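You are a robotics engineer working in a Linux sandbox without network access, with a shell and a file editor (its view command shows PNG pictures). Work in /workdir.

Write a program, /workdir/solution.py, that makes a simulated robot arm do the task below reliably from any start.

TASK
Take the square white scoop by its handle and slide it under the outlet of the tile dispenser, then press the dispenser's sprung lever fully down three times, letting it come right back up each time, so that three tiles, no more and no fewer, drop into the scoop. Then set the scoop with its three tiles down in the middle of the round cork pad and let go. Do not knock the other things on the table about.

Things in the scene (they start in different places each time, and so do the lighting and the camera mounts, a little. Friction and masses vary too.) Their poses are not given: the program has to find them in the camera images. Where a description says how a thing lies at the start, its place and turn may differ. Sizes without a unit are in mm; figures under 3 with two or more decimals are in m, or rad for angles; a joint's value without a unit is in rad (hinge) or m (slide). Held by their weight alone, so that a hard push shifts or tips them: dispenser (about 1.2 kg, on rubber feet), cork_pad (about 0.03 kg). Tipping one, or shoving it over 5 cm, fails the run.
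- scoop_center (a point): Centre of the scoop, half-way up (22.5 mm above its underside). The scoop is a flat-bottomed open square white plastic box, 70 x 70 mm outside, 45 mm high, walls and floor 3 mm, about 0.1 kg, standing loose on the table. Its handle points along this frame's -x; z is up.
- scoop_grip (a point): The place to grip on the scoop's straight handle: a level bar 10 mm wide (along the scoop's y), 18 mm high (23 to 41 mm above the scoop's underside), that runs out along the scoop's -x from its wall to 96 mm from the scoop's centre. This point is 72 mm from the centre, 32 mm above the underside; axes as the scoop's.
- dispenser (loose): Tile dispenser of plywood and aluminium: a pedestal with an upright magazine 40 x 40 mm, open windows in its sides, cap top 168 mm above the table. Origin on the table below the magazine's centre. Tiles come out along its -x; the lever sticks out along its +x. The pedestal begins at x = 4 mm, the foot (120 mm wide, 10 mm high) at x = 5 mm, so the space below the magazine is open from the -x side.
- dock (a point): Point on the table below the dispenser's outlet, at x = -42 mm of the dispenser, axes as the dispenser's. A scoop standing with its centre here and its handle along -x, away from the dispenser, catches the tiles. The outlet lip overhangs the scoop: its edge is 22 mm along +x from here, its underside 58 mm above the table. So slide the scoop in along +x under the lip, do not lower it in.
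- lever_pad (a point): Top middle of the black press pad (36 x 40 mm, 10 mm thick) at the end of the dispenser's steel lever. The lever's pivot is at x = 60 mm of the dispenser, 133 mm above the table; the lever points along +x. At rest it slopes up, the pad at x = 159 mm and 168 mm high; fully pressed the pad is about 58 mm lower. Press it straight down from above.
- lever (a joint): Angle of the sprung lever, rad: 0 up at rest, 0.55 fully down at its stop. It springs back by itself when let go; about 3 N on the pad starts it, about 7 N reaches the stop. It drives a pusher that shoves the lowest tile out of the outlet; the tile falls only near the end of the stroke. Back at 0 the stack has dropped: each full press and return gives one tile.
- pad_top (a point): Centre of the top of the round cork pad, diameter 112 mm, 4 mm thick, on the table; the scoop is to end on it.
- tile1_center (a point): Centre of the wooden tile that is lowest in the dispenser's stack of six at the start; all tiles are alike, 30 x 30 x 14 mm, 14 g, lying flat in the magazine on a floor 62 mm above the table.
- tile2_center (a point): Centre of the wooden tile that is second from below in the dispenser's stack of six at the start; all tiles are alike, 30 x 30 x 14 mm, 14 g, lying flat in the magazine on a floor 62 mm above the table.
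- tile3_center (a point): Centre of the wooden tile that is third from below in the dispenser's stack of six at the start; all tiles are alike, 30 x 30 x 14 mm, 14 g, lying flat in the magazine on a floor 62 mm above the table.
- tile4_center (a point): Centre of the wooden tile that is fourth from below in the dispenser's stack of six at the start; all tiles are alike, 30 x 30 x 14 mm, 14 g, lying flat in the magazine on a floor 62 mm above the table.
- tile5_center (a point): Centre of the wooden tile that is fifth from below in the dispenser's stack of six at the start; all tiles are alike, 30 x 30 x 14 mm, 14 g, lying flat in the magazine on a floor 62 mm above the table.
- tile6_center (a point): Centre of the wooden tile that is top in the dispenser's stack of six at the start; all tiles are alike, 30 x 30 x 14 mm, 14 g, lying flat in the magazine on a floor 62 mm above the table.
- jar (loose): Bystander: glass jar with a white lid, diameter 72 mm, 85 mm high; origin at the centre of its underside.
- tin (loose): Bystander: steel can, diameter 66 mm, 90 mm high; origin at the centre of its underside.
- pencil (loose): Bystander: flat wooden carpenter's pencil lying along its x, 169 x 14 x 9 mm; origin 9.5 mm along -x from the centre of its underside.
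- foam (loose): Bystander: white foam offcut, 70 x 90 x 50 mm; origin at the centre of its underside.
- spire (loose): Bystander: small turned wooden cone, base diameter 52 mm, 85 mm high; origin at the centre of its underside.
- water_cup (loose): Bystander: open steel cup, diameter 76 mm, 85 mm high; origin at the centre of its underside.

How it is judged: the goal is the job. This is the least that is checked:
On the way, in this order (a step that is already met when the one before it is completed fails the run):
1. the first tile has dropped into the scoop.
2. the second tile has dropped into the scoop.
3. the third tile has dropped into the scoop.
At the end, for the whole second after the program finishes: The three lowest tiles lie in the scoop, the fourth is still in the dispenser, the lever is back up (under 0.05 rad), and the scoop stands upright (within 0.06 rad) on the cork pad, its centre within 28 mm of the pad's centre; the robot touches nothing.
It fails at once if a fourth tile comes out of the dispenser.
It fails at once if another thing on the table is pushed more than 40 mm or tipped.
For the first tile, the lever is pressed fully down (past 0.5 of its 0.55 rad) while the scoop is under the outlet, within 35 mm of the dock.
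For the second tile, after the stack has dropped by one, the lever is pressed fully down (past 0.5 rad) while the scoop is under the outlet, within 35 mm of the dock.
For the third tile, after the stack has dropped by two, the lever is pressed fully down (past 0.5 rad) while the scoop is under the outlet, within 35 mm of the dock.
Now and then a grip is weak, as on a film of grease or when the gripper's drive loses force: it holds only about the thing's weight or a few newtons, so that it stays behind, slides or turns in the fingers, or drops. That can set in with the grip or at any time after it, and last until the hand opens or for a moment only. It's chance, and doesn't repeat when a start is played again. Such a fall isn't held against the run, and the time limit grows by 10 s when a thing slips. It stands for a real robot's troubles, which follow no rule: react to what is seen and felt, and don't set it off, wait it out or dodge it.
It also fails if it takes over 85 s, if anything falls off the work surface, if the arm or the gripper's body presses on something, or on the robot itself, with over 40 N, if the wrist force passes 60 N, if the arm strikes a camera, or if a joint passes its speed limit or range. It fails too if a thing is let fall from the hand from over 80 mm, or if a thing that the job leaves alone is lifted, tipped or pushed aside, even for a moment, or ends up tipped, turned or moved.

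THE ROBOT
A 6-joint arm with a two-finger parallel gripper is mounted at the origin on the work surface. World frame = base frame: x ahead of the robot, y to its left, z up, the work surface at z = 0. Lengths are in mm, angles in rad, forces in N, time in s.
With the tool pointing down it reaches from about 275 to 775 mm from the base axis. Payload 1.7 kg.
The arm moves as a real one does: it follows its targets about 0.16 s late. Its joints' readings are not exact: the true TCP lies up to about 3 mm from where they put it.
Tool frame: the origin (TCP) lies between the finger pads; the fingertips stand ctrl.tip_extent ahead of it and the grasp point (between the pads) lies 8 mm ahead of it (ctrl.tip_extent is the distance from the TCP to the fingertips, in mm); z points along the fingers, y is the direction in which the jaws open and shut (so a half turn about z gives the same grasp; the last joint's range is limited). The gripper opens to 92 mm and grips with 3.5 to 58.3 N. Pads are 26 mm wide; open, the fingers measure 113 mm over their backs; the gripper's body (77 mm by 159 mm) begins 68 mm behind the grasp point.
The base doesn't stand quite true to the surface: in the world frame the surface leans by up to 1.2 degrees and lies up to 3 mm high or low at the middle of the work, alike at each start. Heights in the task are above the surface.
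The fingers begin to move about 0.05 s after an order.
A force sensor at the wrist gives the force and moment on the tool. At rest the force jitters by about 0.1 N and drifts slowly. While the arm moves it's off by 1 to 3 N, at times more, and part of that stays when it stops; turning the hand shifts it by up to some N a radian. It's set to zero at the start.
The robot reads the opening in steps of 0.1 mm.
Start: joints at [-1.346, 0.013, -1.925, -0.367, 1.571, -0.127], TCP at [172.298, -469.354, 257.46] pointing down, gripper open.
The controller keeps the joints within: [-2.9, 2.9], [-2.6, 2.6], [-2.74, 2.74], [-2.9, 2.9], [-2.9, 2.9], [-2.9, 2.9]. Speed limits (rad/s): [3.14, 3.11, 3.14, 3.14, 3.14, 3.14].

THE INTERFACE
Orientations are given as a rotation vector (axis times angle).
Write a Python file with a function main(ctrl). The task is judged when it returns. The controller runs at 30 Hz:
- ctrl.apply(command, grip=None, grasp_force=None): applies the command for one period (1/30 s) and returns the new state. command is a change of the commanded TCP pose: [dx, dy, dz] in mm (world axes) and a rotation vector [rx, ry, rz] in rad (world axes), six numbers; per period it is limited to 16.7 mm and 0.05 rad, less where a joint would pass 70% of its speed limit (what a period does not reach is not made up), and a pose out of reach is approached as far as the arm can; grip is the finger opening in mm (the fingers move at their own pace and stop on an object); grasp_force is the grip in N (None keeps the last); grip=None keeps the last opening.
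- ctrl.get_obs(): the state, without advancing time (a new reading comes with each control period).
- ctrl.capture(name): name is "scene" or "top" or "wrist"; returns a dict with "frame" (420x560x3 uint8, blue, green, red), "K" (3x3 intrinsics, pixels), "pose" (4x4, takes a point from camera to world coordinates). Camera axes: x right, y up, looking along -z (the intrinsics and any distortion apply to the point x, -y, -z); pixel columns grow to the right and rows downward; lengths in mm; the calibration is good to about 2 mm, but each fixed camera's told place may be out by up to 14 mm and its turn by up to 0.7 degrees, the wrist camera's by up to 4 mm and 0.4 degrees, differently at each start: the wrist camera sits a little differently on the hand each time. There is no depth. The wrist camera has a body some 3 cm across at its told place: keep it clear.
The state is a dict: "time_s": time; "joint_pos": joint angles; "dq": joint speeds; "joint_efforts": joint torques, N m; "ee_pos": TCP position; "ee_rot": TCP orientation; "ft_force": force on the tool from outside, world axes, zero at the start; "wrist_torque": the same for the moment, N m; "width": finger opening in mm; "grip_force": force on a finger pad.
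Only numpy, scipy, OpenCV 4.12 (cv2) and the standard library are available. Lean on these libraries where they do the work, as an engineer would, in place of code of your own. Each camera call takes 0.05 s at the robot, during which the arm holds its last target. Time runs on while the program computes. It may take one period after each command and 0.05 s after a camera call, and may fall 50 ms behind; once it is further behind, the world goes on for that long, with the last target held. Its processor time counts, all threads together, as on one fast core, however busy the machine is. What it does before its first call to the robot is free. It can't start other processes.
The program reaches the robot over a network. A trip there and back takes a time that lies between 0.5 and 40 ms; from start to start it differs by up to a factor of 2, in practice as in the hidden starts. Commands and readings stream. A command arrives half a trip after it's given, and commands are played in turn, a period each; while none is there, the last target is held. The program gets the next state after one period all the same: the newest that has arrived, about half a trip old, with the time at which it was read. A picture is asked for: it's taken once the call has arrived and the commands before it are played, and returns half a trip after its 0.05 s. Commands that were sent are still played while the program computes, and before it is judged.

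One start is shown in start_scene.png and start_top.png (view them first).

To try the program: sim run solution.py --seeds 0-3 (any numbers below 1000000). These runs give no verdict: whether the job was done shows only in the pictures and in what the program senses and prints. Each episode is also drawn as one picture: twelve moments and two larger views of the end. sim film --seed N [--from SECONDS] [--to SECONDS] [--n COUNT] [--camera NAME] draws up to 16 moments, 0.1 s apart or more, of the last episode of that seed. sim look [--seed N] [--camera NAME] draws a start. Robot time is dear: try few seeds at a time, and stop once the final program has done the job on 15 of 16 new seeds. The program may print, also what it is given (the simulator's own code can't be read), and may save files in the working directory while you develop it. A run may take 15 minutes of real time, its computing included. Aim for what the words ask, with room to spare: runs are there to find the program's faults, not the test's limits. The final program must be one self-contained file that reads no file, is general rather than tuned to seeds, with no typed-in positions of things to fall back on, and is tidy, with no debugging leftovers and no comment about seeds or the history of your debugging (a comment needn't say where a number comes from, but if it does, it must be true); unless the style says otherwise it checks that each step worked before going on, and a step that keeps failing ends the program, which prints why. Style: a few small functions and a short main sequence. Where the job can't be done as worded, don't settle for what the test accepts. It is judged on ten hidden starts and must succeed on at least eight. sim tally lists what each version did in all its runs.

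View /workdir/start_scene.png

View /workdir/start_top.png

```bash
cd /workdir; ls -la; sim --help; sim run --help; sim look --help; sim film --help; nproc; python3 -c "import cv2,scipy,numpy;print(cv2.__version__,scipy.__version__,numpy.__version__)"
```

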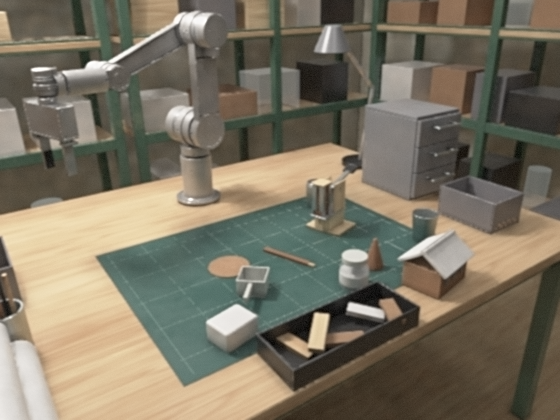

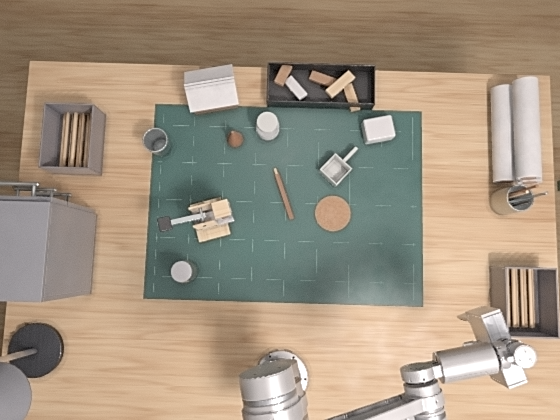

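```text
total 636
drwxr-xr-x  3 agent agent   4096 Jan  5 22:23 .
drwxr-xr-x 23 root  root    4096 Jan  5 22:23 ..
drwxr-xr-x  2 agent agent   4096 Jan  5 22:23 pics
-rw-r--r--  1 agent agent 317711 Jan  1  1970 start_scene.png
-rw-r--r--  1 agent agent 316490 Jan  1  1970 start_top.png
usage: sim [-h] {run,look,film,tally} ...

positional arguments:
  {run,look,film,tally}

options:
  -h, --help            show this help message and exit
usage: sim run [-h] [--seeds SEEDS] [--film] program

positional arguments:
  program

options:
  -h, --help     show this help message and exit
  --seeds SEEDS
  --film
usage: sim look [-h] [--seed SEED] [--camera CAMERA]

options:
  -h, --help       show this help message and exit
  --seed SEED
  --camera CAMERA
usage: sim film [-h] [--seed SEED] [--from START] [--to STOP] [--n N]
                [--camera CAMERA]

options:
  -h, --help       show this help message and exit
  --seed SEED
  --from START
  --to STOP
  --n N
  --camera CAMERA
4
4.12.0 1.16.1 2.3.5
```

```bash
cd /workdir; for s in 0 1 2 3 4 5 6 7; do sim look --seed $s --camera top; done; sim look --seed 0 --camera wrist; sim look --seed 0;  ls -la pics
```

```text
picture: /workdir/pics/look_1.png
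picture: /workdir/pics/look_2.png
picture: /workdir/pics/look_3.png
picture: /workdir/pics/look_4.png
picture: /workdir/pics/look_5.png
picture: /workdir/pics/look_6.png
picture: /workdir/pics/look_7.png
picture: /workdir/pics/look_8.png
picture: /workdir/pics/look_9.png
picture: /workdir/pics/look_10.png
total 3080
drwxr-xr-x 2 agent agent   4096 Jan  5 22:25 .
drwxr-xr-x 3 agent agent   4096 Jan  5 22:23 ..
-rw-r--r-- 1 agent agent 320303 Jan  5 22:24 look_1.png
-rw-r--r-- 1 agent agent 317012 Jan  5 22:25 look_10.png
-rw-r--r-- 1 agent agent 318637 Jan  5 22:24 look_2.png
-rw-r--r-- 1 agent agent 314387 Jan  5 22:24 look_3.png
-rw-r--r-- 1 agent agent 317540 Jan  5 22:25 look_4.png
-rw-r--r-- 1 agent agent 314895 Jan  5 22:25 look_5.png
-rw-r--r-- 1 agent agent 317129 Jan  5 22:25 look_6.png
-rw-r--r-- 1 agent agent 312230 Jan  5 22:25 look_7.png
-rw-r--r-- 1 agent agent 315867 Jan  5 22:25 look_8.png
-rw-r--r-- 1 agent agent 275604 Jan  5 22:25 look_9.png
```

```bash
cd /workdir; python3 -c "
import cv2,numpy as np
ims=[cv2.resize(cv2.imread(f'pics/look_{i}.png')[50:340,110:460],None,fx=1.5,fy=1.5,interpolation=cv2.INTER_CUBIC) for i in range(1,9)]
ims.append(cv2.resize(cv2.imread('pics/look_9.png'),ims[0].shape[1::-1]))
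cv2.imwrite('m.png',np.vstack([np.hstack(ims[i:i+3]) for i in (0,3,6)]))"
```

View /workdir/m.png

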